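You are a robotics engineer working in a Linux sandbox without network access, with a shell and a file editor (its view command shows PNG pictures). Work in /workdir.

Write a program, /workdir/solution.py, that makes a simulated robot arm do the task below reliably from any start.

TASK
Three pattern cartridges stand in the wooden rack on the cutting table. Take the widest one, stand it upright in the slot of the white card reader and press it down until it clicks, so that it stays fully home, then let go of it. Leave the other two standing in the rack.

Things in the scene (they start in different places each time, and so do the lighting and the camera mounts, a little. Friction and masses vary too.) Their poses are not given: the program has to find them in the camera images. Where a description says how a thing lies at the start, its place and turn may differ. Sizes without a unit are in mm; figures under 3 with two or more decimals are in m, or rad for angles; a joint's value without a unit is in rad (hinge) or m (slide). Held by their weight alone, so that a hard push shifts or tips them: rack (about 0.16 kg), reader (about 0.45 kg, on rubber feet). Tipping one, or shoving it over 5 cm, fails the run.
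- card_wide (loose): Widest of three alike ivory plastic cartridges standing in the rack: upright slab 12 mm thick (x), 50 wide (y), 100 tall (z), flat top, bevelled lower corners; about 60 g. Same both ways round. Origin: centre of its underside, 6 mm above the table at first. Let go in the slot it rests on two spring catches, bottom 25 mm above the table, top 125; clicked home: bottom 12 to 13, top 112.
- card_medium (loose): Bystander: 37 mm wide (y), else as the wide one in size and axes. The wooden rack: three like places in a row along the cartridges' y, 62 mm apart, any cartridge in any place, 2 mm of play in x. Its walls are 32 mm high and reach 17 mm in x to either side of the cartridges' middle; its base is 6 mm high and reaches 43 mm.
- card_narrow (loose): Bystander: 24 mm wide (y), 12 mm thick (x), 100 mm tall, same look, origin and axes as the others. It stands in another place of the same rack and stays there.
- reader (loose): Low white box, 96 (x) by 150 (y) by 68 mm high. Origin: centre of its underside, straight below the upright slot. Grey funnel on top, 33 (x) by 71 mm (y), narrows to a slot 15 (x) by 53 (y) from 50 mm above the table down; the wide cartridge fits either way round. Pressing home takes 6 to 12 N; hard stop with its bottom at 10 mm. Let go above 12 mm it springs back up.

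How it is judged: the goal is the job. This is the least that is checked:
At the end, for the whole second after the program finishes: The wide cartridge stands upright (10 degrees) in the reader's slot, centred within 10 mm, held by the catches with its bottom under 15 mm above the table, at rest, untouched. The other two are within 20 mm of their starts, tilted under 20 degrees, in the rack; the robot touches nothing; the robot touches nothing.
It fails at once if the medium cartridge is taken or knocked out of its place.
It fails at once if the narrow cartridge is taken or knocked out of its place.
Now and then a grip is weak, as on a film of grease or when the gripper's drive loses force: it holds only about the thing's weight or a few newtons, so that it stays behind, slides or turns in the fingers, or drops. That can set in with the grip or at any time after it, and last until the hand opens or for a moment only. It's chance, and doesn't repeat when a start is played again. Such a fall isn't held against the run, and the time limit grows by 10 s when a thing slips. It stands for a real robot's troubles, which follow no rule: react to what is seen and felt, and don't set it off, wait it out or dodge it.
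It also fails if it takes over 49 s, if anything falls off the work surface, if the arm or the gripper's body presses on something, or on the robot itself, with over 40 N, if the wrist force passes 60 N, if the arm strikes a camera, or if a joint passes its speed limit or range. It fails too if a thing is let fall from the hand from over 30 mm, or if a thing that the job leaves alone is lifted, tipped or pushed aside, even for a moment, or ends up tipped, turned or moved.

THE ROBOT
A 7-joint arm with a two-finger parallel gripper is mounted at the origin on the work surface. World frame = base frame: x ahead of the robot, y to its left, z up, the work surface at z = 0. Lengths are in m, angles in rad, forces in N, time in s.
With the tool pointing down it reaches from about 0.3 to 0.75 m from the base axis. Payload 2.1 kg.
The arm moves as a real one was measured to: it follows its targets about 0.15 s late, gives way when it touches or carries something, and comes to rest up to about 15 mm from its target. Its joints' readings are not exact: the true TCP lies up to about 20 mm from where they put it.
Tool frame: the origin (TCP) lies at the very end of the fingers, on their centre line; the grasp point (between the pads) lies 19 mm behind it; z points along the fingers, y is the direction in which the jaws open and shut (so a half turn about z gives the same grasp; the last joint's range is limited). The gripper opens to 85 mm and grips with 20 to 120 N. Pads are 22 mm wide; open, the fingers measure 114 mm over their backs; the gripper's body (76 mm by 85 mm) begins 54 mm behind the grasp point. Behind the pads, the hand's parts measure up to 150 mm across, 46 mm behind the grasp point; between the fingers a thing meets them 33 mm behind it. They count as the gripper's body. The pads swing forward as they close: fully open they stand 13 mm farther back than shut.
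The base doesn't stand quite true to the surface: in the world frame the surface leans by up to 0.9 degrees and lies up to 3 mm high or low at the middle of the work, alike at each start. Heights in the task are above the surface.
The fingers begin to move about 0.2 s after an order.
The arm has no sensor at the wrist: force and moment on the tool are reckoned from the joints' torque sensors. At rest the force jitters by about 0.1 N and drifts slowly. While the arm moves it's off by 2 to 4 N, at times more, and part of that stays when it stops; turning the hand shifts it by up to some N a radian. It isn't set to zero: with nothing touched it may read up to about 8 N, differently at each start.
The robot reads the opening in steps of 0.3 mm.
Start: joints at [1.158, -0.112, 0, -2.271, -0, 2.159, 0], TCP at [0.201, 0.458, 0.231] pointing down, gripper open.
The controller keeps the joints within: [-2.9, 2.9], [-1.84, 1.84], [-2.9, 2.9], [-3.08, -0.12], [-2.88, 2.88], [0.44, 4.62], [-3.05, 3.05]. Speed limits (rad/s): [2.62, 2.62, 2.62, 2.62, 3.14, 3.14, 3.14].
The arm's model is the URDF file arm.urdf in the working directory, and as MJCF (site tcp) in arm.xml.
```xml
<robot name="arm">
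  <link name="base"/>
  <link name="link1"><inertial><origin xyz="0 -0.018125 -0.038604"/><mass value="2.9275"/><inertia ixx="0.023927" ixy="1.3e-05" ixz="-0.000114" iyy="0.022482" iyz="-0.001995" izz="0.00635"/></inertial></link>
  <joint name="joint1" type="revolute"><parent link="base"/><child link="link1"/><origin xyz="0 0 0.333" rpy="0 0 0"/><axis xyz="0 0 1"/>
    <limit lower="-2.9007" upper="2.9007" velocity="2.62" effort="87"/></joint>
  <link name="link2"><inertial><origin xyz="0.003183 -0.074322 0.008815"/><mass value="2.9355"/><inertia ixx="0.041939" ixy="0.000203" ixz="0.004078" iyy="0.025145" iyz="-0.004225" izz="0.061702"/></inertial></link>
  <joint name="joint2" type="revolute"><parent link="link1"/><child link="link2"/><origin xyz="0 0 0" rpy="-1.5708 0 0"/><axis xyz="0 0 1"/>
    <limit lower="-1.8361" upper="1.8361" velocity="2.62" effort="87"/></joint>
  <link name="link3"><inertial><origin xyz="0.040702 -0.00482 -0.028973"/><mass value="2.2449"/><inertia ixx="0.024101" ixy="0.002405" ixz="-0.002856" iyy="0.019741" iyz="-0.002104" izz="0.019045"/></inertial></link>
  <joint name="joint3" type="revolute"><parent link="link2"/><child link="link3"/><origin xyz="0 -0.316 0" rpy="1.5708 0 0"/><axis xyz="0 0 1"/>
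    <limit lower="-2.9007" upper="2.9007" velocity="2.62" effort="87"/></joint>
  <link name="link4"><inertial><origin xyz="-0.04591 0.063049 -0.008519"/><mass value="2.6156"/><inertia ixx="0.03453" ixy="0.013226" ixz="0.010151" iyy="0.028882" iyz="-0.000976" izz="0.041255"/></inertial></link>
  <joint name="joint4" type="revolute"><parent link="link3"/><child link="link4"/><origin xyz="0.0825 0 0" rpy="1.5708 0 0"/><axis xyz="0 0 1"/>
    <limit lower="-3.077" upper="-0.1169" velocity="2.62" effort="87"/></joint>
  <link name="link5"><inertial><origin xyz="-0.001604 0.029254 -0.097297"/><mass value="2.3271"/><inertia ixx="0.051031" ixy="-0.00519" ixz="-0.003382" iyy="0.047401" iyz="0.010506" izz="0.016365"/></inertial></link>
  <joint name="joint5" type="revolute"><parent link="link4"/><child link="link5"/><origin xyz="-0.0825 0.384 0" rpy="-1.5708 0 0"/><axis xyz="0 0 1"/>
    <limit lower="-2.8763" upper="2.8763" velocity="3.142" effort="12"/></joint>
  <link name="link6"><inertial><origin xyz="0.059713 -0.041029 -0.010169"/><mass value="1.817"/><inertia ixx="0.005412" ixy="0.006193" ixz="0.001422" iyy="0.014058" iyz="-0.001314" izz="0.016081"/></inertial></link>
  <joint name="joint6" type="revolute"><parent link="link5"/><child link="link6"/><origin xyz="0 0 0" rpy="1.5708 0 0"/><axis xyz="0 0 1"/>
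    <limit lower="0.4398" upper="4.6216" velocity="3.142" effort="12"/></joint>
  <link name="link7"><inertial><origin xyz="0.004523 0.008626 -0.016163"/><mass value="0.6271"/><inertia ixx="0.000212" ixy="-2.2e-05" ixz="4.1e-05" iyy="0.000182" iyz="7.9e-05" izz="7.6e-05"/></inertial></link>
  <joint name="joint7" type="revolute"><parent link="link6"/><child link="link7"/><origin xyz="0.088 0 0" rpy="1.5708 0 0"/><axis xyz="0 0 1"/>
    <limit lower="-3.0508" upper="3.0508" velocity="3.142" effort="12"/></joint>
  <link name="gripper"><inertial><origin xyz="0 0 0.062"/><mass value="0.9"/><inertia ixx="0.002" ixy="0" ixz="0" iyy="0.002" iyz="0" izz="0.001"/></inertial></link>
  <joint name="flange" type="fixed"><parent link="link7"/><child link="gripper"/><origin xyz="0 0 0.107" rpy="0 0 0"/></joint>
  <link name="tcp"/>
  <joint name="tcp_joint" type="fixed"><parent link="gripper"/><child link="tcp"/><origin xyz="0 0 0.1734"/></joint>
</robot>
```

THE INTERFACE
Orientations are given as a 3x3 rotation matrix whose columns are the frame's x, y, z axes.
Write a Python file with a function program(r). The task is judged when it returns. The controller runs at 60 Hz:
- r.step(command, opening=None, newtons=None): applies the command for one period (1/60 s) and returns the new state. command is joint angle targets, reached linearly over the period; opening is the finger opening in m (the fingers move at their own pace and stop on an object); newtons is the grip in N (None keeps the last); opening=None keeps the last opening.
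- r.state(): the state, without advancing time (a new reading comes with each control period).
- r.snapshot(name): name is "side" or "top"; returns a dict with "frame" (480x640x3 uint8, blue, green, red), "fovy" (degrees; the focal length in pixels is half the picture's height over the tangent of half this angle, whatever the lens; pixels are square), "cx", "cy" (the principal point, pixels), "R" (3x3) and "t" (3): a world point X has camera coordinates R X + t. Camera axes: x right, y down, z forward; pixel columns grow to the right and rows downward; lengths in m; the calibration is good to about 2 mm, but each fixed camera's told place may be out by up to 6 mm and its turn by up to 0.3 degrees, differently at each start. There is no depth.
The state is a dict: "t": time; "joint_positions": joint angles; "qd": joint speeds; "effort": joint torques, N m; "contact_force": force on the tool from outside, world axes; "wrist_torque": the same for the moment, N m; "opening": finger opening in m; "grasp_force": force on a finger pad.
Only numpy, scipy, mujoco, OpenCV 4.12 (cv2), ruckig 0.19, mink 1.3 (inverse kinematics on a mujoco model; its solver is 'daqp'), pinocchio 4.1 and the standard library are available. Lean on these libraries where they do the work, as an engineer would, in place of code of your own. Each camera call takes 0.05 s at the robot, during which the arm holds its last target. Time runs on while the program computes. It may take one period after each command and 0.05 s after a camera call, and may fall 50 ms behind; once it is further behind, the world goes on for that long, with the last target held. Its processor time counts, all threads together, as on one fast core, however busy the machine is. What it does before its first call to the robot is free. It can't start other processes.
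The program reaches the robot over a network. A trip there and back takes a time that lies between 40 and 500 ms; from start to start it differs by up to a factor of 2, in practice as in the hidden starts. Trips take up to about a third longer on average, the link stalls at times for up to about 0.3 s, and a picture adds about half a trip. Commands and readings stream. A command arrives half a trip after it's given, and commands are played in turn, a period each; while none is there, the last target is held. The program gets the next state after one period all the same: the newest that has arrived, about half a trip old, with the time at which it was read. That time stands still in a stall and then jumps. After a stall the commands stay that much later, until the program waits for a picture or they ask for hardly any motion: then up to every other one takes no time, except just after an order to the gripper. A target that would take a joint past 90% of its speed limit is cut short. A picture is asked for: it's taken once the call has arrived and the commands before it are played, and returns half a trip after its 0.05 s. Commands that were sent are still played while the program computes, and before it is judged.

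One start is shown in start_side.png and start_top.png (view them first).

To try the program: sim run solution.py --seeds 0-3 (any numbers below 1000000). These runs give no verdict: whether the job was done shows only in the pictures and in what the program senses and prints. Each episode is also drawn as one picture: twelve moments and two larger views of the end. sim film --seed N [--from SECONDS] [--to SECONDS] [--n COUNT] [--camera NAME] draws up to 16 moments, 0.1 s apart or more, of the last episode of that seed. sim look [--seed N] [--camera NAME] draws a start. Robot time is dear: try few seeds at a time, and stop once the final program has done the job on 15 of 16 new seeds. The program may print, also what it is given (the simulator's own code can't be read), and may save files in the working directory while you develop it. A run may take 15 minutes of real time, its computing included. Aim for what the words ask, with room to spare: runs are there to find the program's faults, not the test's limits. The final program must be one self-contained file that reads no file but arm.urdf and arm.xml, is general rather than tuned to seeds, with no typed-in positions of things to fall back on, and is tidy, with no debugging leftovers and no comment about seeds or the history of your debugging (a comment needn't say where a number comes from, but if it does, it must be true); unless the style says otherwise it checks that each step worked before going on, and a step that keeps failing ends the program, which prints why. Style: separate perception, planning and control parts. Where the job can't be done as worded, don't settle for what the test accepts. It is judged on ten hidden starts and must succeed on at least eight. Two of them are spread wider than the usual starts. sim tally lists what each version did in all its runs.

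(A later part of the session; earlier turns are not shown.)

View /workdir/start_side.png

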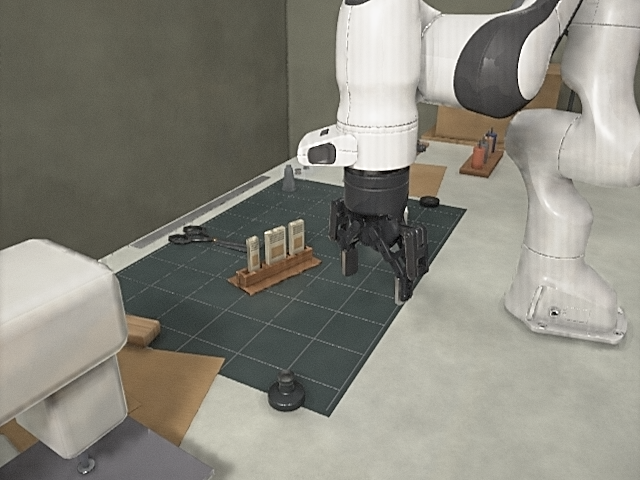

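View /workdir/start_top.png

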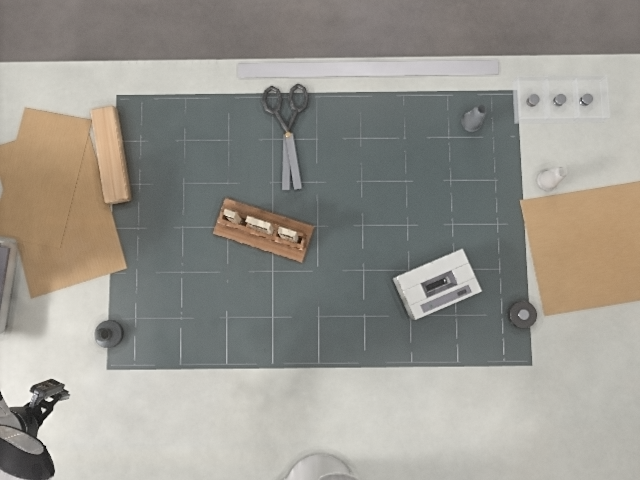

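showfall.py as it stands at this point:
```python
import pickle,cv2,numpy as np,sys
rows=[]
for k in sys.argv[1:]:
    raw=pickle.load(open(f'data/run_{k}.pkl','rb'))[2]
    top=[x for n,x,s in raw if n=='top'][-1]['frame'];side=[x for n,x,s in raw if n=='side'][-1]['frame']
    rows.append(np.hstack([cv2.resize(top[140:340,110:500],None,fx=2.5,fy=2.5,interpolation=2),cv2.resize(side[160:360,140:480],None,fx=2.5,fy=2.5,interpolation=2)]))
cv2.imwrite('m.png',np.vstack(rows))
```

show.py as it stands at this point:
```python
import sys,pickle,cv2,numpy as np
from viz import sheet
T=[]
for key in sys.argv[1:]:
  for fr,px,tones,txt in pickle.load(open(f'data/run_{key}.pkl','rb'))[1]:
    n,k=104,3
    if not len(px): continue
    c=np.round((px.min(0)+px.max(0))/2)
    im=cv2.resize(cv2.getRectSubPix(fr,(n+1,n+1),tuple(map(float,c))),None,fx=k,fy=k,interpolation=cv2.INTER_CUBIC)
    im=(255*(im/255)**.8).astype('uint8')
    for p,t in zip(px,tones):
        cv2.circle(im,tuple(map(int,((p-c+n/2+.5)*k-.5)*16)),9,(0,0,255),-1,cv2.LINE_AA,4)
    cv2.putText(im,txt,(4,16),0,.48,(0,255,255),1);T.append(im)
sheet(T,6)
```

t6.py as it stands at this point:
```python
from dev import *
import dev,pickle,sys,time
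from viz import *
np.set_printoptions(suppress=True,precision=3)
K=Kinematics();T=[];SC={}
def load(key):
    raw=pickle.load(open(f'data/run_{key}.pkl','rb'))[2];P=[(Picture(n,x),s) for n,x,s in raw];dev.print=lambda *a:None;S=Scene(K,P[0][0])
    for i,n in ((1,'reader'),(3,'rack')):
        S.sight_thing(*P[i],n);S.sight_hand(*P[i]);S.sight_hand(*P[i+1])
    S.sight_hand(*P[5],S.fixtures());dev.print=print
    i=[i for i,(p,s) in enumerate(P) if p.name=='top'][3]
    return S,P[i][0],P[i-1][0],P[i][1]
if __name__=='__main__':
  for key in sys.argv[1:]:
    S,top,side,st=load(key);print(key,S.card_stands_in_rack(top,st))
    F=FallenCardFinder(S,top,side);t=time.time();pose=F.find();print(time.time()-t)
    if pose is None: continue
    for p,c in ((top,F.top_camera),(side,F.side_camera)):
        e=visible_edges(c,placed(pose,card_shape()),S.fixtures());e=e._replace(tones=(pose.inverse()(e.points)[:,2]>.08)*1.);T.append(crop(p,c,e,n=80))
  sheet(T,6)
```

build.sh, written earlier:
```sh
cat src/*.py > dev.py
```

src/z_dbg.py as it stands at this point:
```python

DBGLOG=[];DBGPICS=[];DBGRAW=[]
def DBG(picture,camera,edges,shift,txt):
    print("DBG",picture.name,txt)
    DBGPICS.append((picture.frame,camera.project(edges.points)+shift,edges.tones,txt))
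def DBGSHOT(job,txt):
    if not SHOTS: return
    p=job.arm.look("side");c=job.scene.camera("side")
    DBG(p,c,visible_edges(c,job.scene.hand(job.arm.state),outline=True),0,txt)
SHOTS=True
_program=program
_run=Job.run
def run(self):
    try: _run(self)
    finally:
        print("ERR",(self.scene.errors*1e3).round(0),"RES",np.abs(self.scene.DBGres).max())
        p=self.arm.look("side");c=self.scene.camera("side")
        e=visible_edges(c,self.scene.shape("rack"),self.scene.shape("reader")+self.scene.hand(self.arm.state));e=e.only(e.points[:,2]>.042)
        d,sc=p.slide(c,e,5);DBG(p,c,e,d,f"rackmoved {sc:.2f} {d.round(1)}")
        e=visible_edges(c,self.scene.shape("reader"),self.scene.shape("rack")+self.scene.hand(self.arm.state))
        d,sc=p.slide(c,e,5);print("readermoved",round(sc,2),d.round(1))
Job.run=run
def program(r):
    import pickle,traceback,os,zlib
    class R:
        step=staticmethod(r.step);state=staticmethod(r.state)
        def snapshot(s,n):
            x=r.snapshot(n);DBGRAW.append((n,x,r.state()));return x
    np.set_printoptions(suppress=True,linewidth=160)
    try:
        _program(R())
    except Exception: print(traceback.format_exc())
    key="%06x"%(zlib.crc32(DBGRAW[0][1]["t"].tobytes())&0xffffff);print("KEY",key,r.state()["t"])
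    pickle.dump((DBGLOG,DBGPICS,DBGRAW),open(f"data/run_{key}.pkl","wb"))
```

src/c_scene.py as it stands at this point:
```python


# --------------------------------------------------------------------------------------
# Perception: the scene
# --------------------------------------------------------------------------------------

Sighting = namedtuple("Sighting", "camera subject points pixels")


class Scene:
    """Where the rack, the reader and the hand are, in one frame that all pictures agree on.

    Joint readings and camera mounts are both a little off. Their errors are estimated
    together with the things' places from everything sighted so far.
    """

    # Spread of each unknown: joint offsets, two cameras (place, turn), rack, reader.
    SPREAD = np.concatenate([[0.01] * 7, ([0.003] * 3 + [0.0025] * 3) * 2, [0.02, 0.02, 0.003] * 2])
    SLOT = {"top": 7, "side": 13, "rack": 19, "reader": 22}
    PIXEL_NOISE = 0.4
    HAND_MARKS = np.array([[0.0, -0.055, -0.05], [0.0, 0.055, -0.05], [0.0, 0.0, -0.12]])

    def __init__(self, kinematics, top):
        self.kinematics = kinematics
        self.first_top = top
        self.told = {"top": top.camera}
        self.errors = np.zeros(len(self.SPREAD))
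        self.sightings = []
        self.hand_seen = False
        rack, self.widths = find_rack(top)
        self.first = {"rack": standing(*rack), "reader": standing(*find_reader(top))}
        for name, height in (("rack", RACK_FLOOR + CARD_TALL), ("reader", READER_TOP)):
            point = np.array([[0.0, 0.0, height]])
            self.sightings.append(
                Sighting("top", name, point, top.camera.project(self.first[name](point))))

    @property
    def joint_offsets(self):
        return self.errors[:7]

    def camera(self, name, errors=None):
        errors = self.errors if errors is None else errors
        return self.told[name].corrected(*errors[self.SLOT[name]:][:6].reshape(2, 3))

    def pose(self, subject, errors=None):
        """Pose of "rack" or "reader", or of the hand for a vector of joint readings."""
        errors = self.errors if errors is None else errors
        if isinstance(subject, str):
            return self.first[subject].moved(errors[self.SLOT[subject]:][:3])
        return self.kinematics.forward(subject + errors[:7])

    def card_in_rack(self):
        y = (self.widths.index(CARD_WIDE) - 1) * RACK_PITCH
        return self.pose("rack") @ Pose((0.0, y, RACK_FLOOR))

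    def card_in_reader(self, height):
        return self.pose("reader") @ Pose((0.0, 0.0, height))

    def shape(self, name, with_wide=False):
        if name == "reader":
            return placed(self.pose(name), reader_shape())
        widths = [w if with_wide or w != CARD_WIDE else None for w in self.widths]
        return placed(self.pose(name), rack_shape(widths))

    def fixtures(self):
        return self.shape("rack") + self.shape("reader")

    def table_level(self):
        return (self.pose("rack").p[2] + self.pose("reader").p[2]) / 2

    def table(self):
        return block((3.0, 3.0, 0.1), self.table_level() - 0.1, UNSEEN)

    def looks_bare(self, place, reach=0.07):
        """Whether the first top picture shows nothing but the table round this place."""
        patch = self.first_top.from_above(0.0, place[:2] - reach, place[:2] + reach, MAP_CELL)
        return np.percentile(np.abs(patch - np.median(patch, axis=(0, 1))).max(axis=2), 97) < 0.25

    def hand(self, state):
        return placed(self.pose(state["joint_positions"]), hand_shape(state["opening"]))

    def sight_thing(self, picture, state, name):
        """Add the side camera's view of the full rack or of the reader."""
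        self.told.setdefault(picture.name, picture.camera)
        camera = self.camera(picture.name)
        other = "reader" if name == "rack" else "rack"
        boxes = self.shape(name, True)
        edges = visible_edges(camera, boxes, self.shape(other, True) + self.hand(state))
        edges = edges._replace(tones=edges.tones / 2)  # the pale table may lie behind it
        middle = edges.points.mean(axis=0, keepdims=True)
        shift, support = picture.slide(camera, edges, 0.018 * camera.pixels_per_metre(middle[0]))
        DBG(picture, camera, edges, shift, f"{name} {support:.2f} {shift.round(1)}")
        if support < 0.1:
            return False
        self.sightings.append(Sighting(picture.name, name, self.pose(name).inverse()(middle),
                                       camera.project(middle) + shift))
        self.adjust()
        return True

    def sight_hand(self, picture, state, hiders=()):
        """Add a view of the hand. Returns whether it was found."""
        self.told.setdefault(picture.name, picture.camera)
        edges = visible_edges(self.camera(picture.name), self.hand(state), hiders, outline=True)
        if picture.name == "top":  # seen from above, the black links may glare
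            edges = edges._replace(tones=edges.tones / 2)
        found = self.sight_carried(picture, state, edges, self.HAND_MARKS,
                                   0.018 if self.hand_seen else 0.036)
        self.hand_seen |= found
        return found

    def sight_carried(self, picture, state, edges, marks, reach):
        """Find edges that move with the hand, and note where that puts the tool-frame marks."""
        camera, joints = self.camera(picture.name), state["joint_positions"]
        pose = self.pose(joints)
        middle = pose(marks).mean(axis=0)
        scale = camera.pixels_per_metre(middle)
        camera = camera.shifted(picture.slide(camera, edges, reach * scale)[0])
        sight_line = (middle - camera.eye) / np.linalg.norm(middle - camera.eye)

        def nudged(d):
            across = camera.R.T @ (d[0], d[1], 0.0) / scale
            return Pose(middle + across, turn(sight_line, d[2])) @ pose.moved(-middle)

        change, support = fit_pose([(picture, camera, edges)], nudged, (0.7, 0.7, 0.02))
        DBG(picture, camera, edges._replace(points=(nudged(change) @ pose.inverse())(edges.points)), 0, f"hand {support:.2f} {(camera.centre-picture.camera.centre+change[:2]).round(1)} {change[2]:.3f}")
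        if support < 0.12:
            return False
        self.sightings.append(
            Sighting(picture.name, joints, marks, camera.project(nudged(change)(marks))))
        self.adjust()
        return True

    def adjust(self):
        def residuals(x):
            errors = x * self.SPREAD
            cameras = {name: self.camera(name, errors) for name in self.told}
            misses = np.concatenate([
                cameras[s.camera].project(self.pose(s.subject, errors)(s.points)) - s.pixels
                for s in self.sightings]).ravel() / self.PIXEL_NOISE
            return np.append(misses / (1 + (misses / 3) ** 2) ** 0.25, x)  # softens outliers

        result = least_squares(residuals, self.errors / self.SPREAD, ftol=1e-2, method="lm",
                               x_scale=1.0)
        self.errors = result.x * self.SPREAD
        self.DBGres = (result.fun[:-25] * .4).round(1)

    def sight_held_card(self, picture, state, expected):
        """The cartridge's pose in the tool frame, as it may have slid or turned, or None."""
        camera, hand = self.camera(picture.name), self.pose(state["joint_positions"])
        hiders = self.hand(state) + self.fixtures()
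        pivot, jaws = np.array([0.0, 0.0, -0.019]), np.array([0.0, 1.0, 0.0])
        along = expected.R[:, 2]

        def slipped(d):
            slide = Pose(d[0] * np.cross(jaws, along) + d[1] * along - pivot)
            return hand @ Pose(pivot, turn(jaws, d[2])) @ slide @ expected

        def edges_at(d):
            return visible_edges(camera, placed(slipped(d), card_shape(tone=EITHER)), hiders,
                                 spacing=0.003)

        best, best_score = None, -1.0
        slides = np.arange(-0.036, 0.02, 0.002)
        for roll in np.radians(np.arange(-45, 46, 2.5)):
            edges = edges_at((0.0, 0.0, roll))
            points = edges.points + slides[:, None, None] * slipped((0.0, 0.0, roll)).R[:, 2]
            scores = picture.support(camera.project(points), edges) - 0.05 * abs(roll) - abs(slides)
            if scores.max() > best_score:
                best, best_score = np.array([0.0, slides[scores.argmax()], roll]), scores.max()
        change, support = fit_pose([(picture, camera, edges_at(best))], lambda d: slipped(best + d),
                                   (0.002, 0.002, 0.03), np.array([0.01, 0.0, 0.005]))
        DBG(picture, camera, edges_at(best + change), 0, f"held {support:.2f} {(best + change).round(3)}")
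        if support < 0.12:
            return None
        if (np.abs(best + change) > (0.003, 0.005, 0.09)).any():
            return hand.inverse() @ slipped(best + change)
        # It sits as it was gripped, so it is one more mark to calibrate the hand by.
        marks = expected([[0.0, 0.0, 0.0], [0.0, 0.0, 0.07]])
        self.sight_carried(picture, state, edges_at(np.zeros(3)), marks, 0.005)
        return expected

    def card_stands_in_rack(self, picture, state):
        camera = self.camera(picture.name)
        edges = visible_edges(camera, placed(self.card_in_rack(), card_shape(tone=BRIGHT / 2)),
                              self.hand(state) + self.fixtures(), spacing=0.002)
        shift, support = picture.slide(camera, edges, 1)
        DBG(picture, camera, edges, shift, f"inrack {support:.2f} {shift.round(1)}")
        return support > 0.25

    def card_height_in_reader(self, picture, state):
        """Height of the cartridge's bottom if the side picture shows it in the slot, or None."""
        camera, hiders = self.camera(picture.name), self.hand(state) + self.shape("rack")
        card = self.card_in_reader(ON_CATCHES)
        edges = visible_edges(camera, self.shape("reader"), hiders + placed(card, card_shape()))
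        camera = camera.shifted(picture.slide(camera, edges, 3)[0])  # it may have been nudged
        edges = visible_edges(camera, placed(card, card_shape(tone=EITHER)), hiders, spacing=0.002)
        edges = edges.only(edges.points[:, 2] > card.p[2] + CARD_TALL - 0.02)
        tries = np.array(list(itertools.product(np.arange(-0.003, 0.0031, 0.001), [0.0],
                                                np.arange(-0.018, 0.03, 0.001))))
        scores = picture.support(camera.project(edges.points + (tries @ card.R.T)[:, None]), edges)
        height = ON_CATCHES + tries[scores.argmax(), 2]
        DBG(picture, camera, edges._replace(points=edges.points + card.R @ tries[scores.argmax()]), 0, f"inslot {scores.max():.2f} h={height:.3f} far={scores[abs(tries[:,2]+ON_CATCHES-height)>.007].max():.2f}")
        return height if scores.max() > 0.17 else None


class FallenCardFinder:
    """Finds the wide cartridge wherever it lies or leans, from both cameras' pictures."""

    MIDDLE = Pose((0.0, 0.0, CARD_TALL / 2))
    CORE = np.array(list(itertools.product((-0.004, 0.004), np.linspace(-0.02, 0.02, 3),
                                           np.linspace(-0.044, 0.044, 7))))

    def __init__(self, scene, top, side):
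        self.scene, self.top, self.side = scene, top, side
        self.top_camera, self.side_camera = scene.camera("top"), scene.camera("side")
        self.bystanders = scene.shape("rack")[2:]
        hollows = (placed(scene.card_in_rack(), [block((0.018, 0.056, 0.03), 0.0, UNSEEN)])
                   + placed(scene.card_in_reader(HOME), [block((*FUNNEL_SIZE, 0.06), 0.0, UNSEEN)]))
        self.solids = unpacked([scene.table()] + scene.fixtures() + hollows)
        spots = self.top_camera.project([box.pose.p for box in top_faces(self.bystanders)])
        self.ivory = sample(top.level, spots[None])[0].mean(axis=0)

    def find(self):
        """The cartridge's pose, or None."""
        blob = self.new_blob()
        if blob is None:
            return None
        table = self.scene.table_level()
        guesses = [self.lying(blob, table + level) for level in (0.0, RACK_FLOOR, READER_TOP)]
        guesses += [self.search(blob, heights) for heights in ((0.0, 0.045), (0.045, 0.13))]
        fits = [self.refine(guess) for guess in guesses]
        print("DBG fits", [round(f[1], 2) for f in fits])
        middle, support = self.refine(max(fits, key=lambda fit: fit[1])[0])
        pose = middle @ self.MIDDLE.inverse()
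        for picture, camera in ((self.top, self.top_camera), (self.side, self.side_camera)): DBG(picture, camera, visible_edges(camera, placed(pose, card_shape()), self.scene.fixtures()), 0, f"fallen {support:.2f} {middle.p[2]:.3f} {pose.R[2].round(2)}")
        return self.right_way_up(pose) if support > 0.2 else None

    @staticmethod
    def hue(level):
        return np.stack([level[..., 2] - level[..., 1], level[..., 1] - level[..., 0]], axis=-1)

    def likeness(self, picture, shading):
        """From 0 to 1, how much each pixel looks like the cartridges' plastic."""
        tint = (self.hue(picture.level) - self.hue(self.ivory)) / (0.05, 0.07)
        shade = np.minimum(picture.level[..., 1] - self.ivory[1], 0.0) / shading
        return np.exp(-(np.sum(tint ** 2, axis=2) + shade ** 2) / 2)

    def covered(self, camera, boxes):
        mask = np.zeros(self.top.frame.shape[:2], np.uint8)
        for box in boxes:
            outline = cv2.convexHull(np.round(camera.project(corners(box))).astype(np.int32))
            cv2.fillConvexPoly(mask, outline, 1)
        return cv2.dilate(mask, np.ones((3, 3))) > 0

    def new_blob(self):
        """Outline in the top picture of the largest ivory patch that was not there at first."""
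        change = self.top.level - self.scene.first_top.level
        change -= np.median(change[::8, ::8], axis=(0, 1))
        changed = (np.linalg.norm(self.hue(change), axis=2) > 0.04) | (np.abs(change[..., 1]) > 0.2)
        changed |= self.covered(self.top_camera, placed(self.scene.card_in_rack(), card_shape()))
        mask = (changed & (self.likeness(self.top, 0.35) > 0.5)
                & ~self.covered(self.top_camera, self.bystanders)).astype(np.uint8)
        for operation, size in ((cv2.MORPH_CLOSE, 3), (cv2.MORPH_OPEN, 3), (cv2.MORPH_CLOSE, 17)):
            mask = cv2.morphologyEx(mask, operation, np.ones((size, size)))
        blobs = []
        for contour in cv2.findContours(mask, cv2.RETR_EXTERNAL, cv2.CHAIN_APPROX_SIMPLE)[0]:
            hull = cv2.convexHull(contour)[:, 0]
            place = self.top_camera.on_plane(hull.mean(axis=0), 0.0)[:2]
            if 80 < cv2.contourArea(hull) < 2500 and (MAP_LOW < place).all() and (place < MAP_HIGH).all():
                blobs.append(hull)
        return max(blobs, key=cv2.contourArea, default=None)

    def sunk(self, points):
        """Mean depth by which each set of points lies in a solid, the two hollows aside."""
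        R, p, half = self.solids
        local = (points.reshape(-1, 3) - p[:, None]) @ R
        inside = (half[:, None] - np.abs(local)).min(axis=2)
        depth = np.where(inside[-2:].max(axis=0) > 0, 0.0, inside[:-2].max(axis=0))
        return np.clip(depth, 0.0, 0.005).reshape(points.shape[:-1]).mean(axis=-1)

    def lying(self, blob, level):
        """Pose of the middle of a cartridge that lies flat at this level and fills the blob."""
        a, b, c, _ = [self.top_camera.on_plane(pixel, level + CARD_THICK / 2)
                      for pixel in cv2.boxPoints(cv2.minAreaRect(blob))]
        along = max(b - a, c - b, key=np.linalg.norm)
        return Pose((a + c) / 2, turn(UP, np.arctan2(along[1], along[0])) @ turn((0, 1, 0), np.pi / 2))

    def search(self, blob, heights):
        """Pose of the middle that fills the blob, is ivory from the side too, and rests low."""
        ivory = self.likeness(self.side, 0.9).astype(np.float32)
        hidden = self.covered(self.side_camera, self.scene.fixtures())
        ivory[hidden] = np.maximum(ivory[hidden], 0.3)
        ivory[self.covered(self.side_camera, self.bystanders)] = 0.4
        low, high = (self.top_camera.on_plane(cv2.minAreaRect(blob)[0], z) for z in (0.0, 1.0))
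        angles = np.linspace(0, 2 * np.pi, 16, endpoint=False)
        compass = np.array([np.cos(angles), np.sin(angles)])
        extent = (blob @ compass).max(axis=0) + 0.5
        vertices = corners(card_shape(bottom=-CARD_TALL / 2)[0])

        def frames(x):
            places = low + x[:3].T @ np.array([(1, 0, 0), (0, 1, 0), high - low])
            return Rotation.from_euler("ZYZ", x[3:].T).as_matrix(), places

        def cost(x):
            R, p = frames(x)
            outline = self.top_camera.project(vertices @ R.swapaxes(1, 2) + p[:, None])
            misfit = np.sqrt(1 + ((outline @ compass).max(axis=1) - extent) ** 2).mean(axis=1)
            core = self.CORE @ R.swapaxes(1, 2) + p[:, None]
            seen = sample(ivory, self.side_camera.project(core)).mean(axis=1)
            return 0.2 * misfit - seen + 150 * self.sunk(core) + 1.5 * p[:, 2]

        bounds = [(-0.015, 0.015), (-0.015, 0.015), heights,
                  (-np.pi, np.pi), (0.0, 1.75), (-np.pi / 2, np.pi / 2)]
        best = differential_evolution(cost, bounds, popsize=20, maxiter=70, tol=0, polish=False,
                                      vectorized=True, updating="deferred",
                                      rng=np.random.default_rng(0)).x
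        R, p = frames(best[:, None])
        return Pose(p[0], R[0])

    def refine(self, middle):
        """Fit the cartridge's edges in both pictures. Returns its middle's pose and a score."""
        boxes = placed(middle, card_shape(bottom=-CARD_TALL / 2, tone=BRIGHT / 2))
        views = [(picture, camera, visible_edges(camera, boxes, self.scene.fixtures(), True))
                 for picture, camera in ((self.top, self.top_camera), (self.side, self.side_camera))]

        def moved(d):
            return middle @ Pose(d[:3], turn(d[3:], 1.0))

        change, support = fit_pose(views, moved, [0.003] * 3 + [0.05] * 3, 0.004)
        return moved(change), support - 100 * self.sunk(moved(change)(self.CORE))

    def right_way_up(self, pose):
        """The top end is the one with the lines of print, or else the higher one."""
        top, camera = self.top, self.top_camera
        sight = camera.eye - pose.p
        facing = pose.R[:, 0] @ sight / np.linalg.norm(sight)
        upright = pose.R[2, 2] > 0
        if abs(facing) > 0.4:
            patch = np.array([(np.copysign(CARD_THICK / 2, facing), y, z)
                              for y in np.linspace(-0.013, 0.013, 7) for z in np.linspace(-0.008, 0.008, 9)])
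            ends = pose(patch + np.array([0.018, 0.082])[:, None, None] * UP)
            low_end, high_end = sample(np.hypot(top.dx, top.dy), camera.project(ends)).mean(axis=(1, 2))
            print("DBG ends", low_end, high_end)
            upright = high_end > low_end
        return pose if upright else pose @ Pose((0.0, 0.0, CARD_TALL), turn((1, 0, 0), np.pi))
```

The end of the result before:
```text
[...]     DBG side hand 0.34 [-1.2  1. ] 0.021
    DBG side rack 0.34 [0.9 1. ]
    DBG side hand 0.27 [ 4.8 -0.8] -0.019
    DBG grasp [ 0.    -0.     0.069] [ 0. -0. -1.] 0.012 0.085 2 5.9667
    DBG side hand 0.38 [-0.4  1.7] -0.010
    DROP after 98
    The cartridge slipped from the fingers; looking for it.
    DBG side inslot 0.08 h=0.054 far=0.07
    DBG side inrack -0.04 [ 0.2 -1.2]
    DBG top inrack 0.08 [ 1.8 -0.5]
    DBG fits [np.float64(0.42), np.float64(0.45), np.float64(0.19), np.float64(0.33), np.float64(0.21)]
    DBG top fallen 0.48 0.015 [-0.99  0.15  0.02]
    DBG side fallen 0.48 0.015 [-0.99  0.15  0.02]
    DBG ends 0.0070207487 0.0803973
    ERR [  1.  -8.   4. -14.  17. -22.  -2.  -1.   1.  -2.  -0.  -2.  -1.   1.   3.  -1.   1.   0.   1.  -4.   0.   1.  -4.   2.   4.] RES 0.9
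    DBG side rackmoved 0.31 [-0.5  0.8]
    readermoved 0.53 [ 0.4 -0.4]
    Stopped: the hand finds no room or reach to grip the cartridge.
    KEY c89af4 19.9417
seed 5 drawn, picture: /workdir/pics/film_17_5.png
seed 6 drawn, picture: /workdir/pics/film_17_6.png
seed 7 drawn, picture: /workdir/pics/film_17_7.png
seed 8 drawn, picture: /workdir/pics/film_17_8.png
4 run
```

```bash
cd /workdir; python showfall.py babca7 c89af4; cp m.png m2.png; python show.py a83ccd babca7
```

View /workdir/m.png

View /workdir/m2.png

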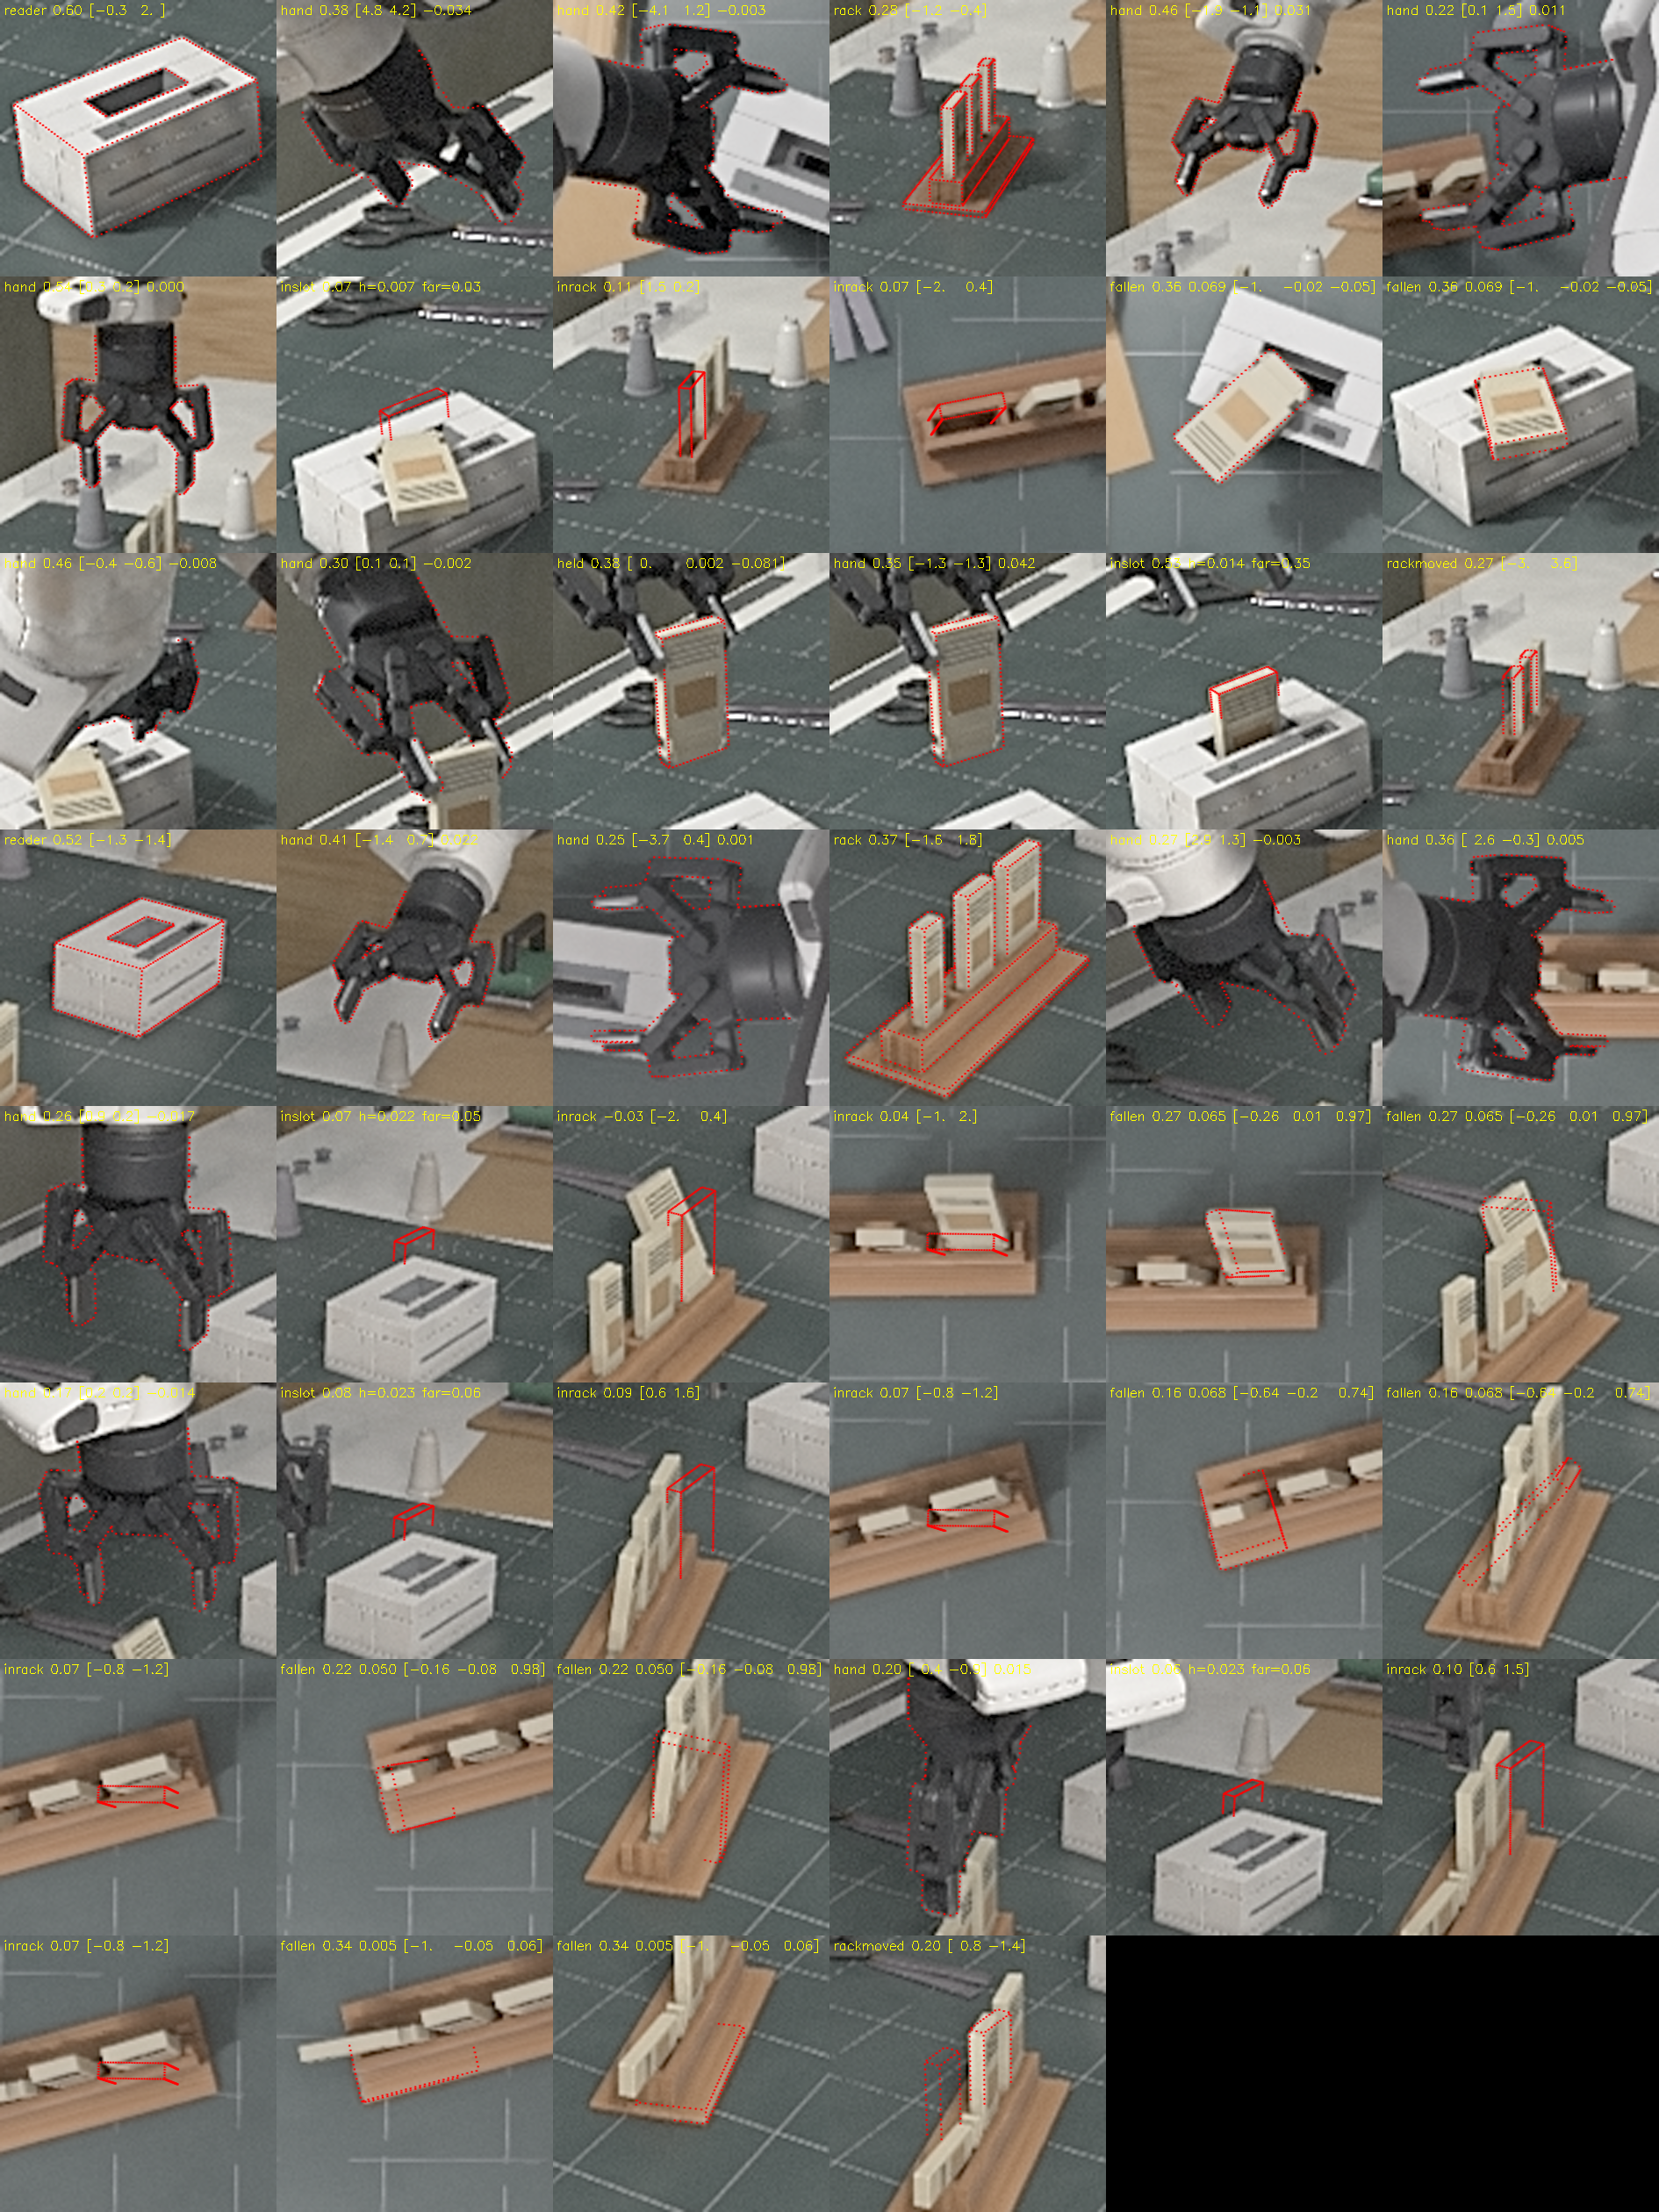

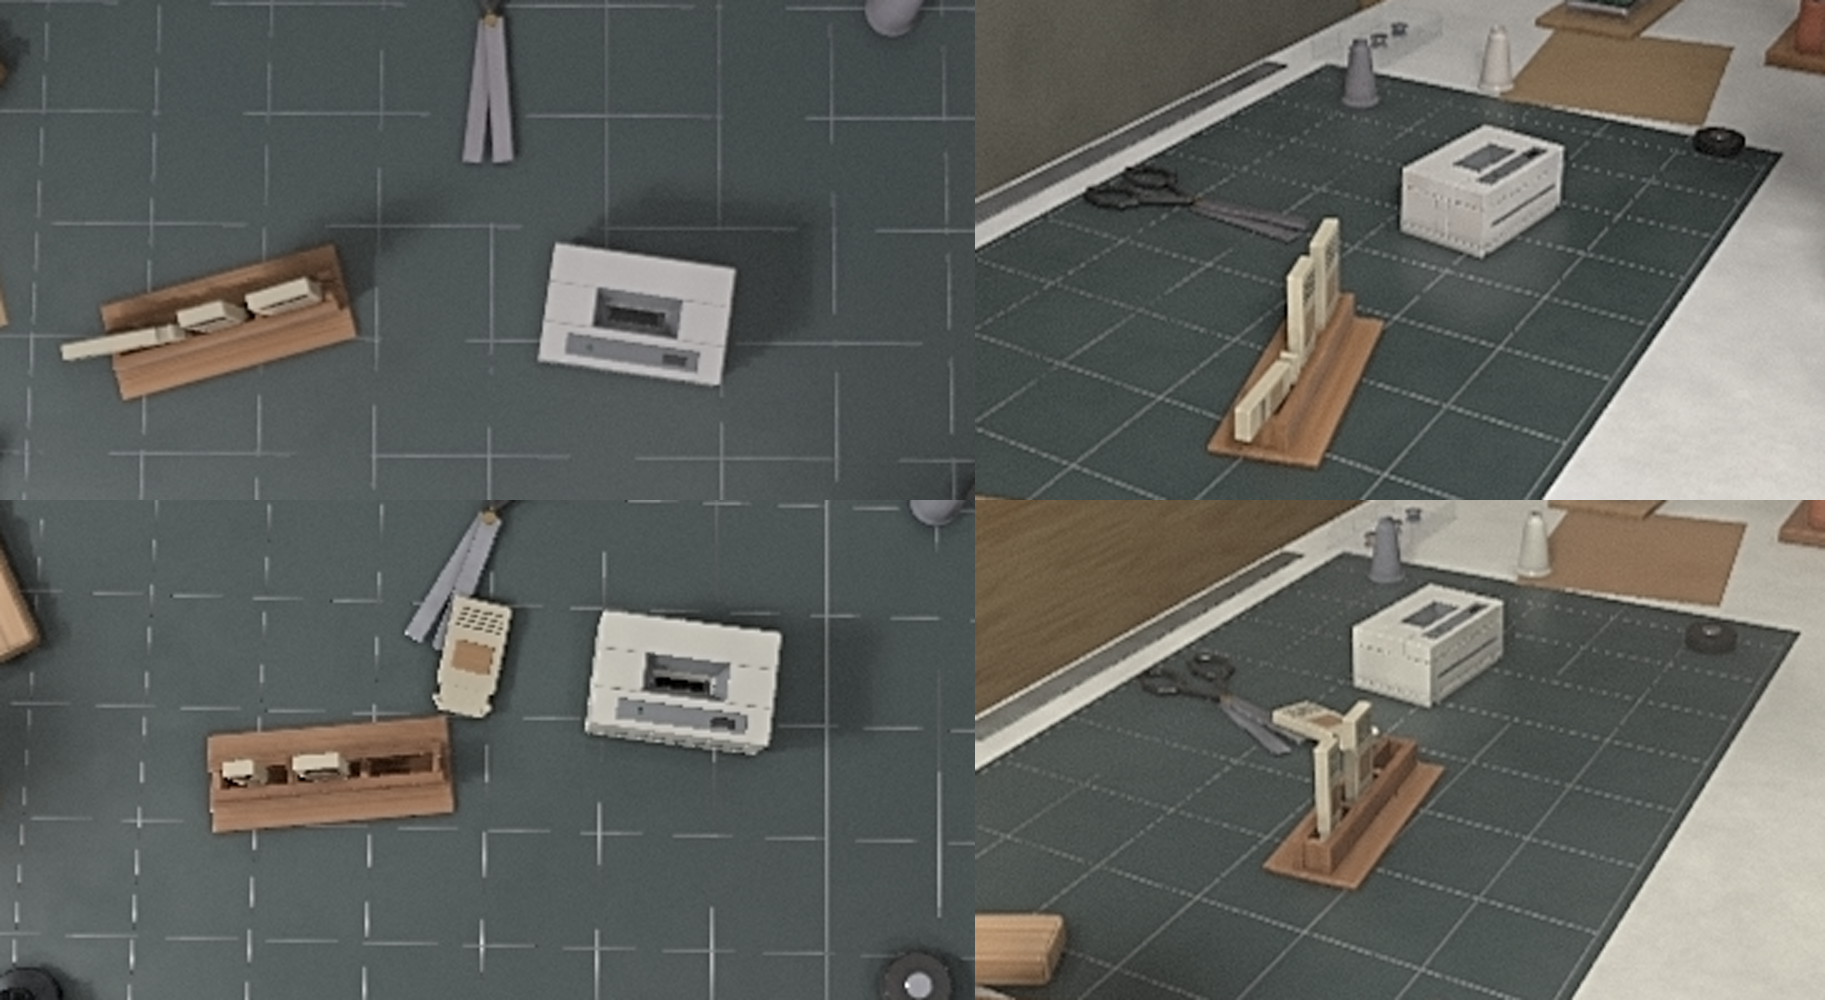

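```bash
cd /workdir; python - <<'E'
s=open('src/z_dbg.py').read()
s=s.replace('&0xffffff);','&0xffff)[2:]+"%02x"%(int(r.state()["t"]*60)%256);')
open('src/z_dbg.py','w').write(s)
s=open('src/c_scene.py').read()
s=s.replace('''        guesses += [self.search(blob, heights) for heights in ((0.0, 0.045), (0.045, 0.13))]
''','''        guesses += [self.search(blob, heights, heading) for heights in ((0.0, 0.045), (0.045, 0.13))
                    for heading in np.arange(4) * np.pi / 2]
''').replace("def search(self, blob, heights):","def search(self, blob, heights, heading):")
s=s.replace("(-np.pi, np.pi), (0.0, 1.75)","(heading - 0.9, heading + 0.9), (0.0, 1.75)").replace("popsize=20, maxiter=70","popsize=12, maxiter=45")
s=s.replace('''        ivory = self.likeness(self.side, 0.9).astype(np.float32)
        hidden = self.covered(self.side_camera, self.scene.fixtures())
        ivory[hidden] = np.maximum(ivory[hidden], 0.3)
        ivory[self.covered(self.side_camera, self.bystanders)] = 0.4
''','').replace("sample(ivory, self.side_camera","sample(self.side_ivory, self.side_camera")
s=s.replace('''        self.ivory = sample(top.level, spots[None])[0].mean(axis=0)
''','''        self.ivory = sample(top.level, spots[None])[0].mean(axis=0)
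        # Where the rack or the reader may hide the cartridge, the side picture is neutral.
        hidden = self.covered(self.side_camera, scene.fixtures())
        self.side_ivory = np.maximum(self.likeness(side, 0.9), 0.3 * hidden).astype(np.float32)
        self.side_ivory[self.covered(self.side_camera, self.bystanders)] = 0.4
''').replace("[round(f[1], 2) for f in fits]","np.round([f[1] for f in fits], 2)")
open('src/c_scene.py','w').write(s)
E
sh build.sh; python t6.py a83ccd babca7 c89af4; cat > t8.py <<'E'
from t6 import *
for key in sys.argv[1:]:
    S,top,side,st=load(key);print(key)
    for x in (.38,.44,.5):
        o=[]
        for y in np.arange(-.3,.31,.05):
            place=np.array([x,y]);patch=S.first_top.from_above(0.,place-.07,place+.07,MAP_CELL)
            o.append(np.percentile(np.abs(patch - np.median(patch, axis=(0, 1))).max(axis=2), 97))
        print(np.round(o,2))
E
python t8.py a83ccd c89af4 75db1e
```

View /workdir/m.png

```text
DBG top inrack 0.07 [-1.8  0.4]
a83ccd False
DBG fits [0.04 0.06 0.35 0.11 0.1  0.11 0.06 0.26 0.26 0.31 0.26]
DBG top fallen 0.37 0.069 [-1.   -0.03 -0.05]
DBG side fallen 0.37 0.069 [-1.   -0.03 -0.05]
DBG ends 0.02779767 0.0047064405
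1.6212067604064941
DBG top inrack 0.04 [-1.  2.]
babca7 False
DBG fits [-0.03 -0.03 -0.    0.21  0.24  0.24  0.2   0.62  0.25  0.24  0.2 ]
DBG top fallen 0.64 0.066 [-0.4  -0.02  0.92]
DBG side fallen 0.64 0.066 [-0.4  -0.02  0.92]
DBG ends 0.017794525 0.077524275
1.5565073490142822
DBG top inrack 0.08 [ 1.8 -0.5]
c89af4 False
DBG fits [0.41 0.45 0.2  0.42 0.15 0.32 0.05 0.23 0.06 0.21 0.05]
DBG top fallen 0.48 0.013 [-0.99  0.15  0.02]
DBG side fallen 0.48 0.013 [-0.99  0.15  0.02]
DBG ends 0.0068325805 0.079509735
1.623868703842163
a83ccd
[0.08 0.1  0.08 0.1  0.08 0.1  0.07 0.1  0.09 0.34 0.36 0.37 0.49]
[0.2  0.22 0.22 0.12 0.08 0.1  0.07 0.1  0.15 0.43 0.73 0.73 0.7 ]
[0.45 0.49 0.57 0.64 0.56 0.17 0.07 0.09 0.17 0.54 0.75 0.79 0.67]
c89af4
[0.21 0.15 0.08 0.13 0.08 0.14 0.09 0.13 0.09 0.13 0.08 0.11 0.29]
[0.12 0.11 0.07 0.1  0.08 0.14 0.43 0.46 0.46 0.45 0.45 0.42 0.17]
[0.54 0.67 0.67 0.65 0.62 0.43 0.49 0.58 0.52 0.53 0.58 0.45 0.35]
Traceback (most recent call last):
  File "/workdir/t8.py", line 3, in <module>
    S,top,side,st=load(key);print(key)
                  ~~~~^^^^^
  File "/workdir/t6.py", line 11, in load
    i=[i for i,(p,s) in enumerate(P) if p.name=='top'][3]
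      ~~~~~~~~~~~~~~~~~~~~~~~~~~~~~~~~~~~~~~~~~~~~~~~~^^^
IndexError: list index out of range
```

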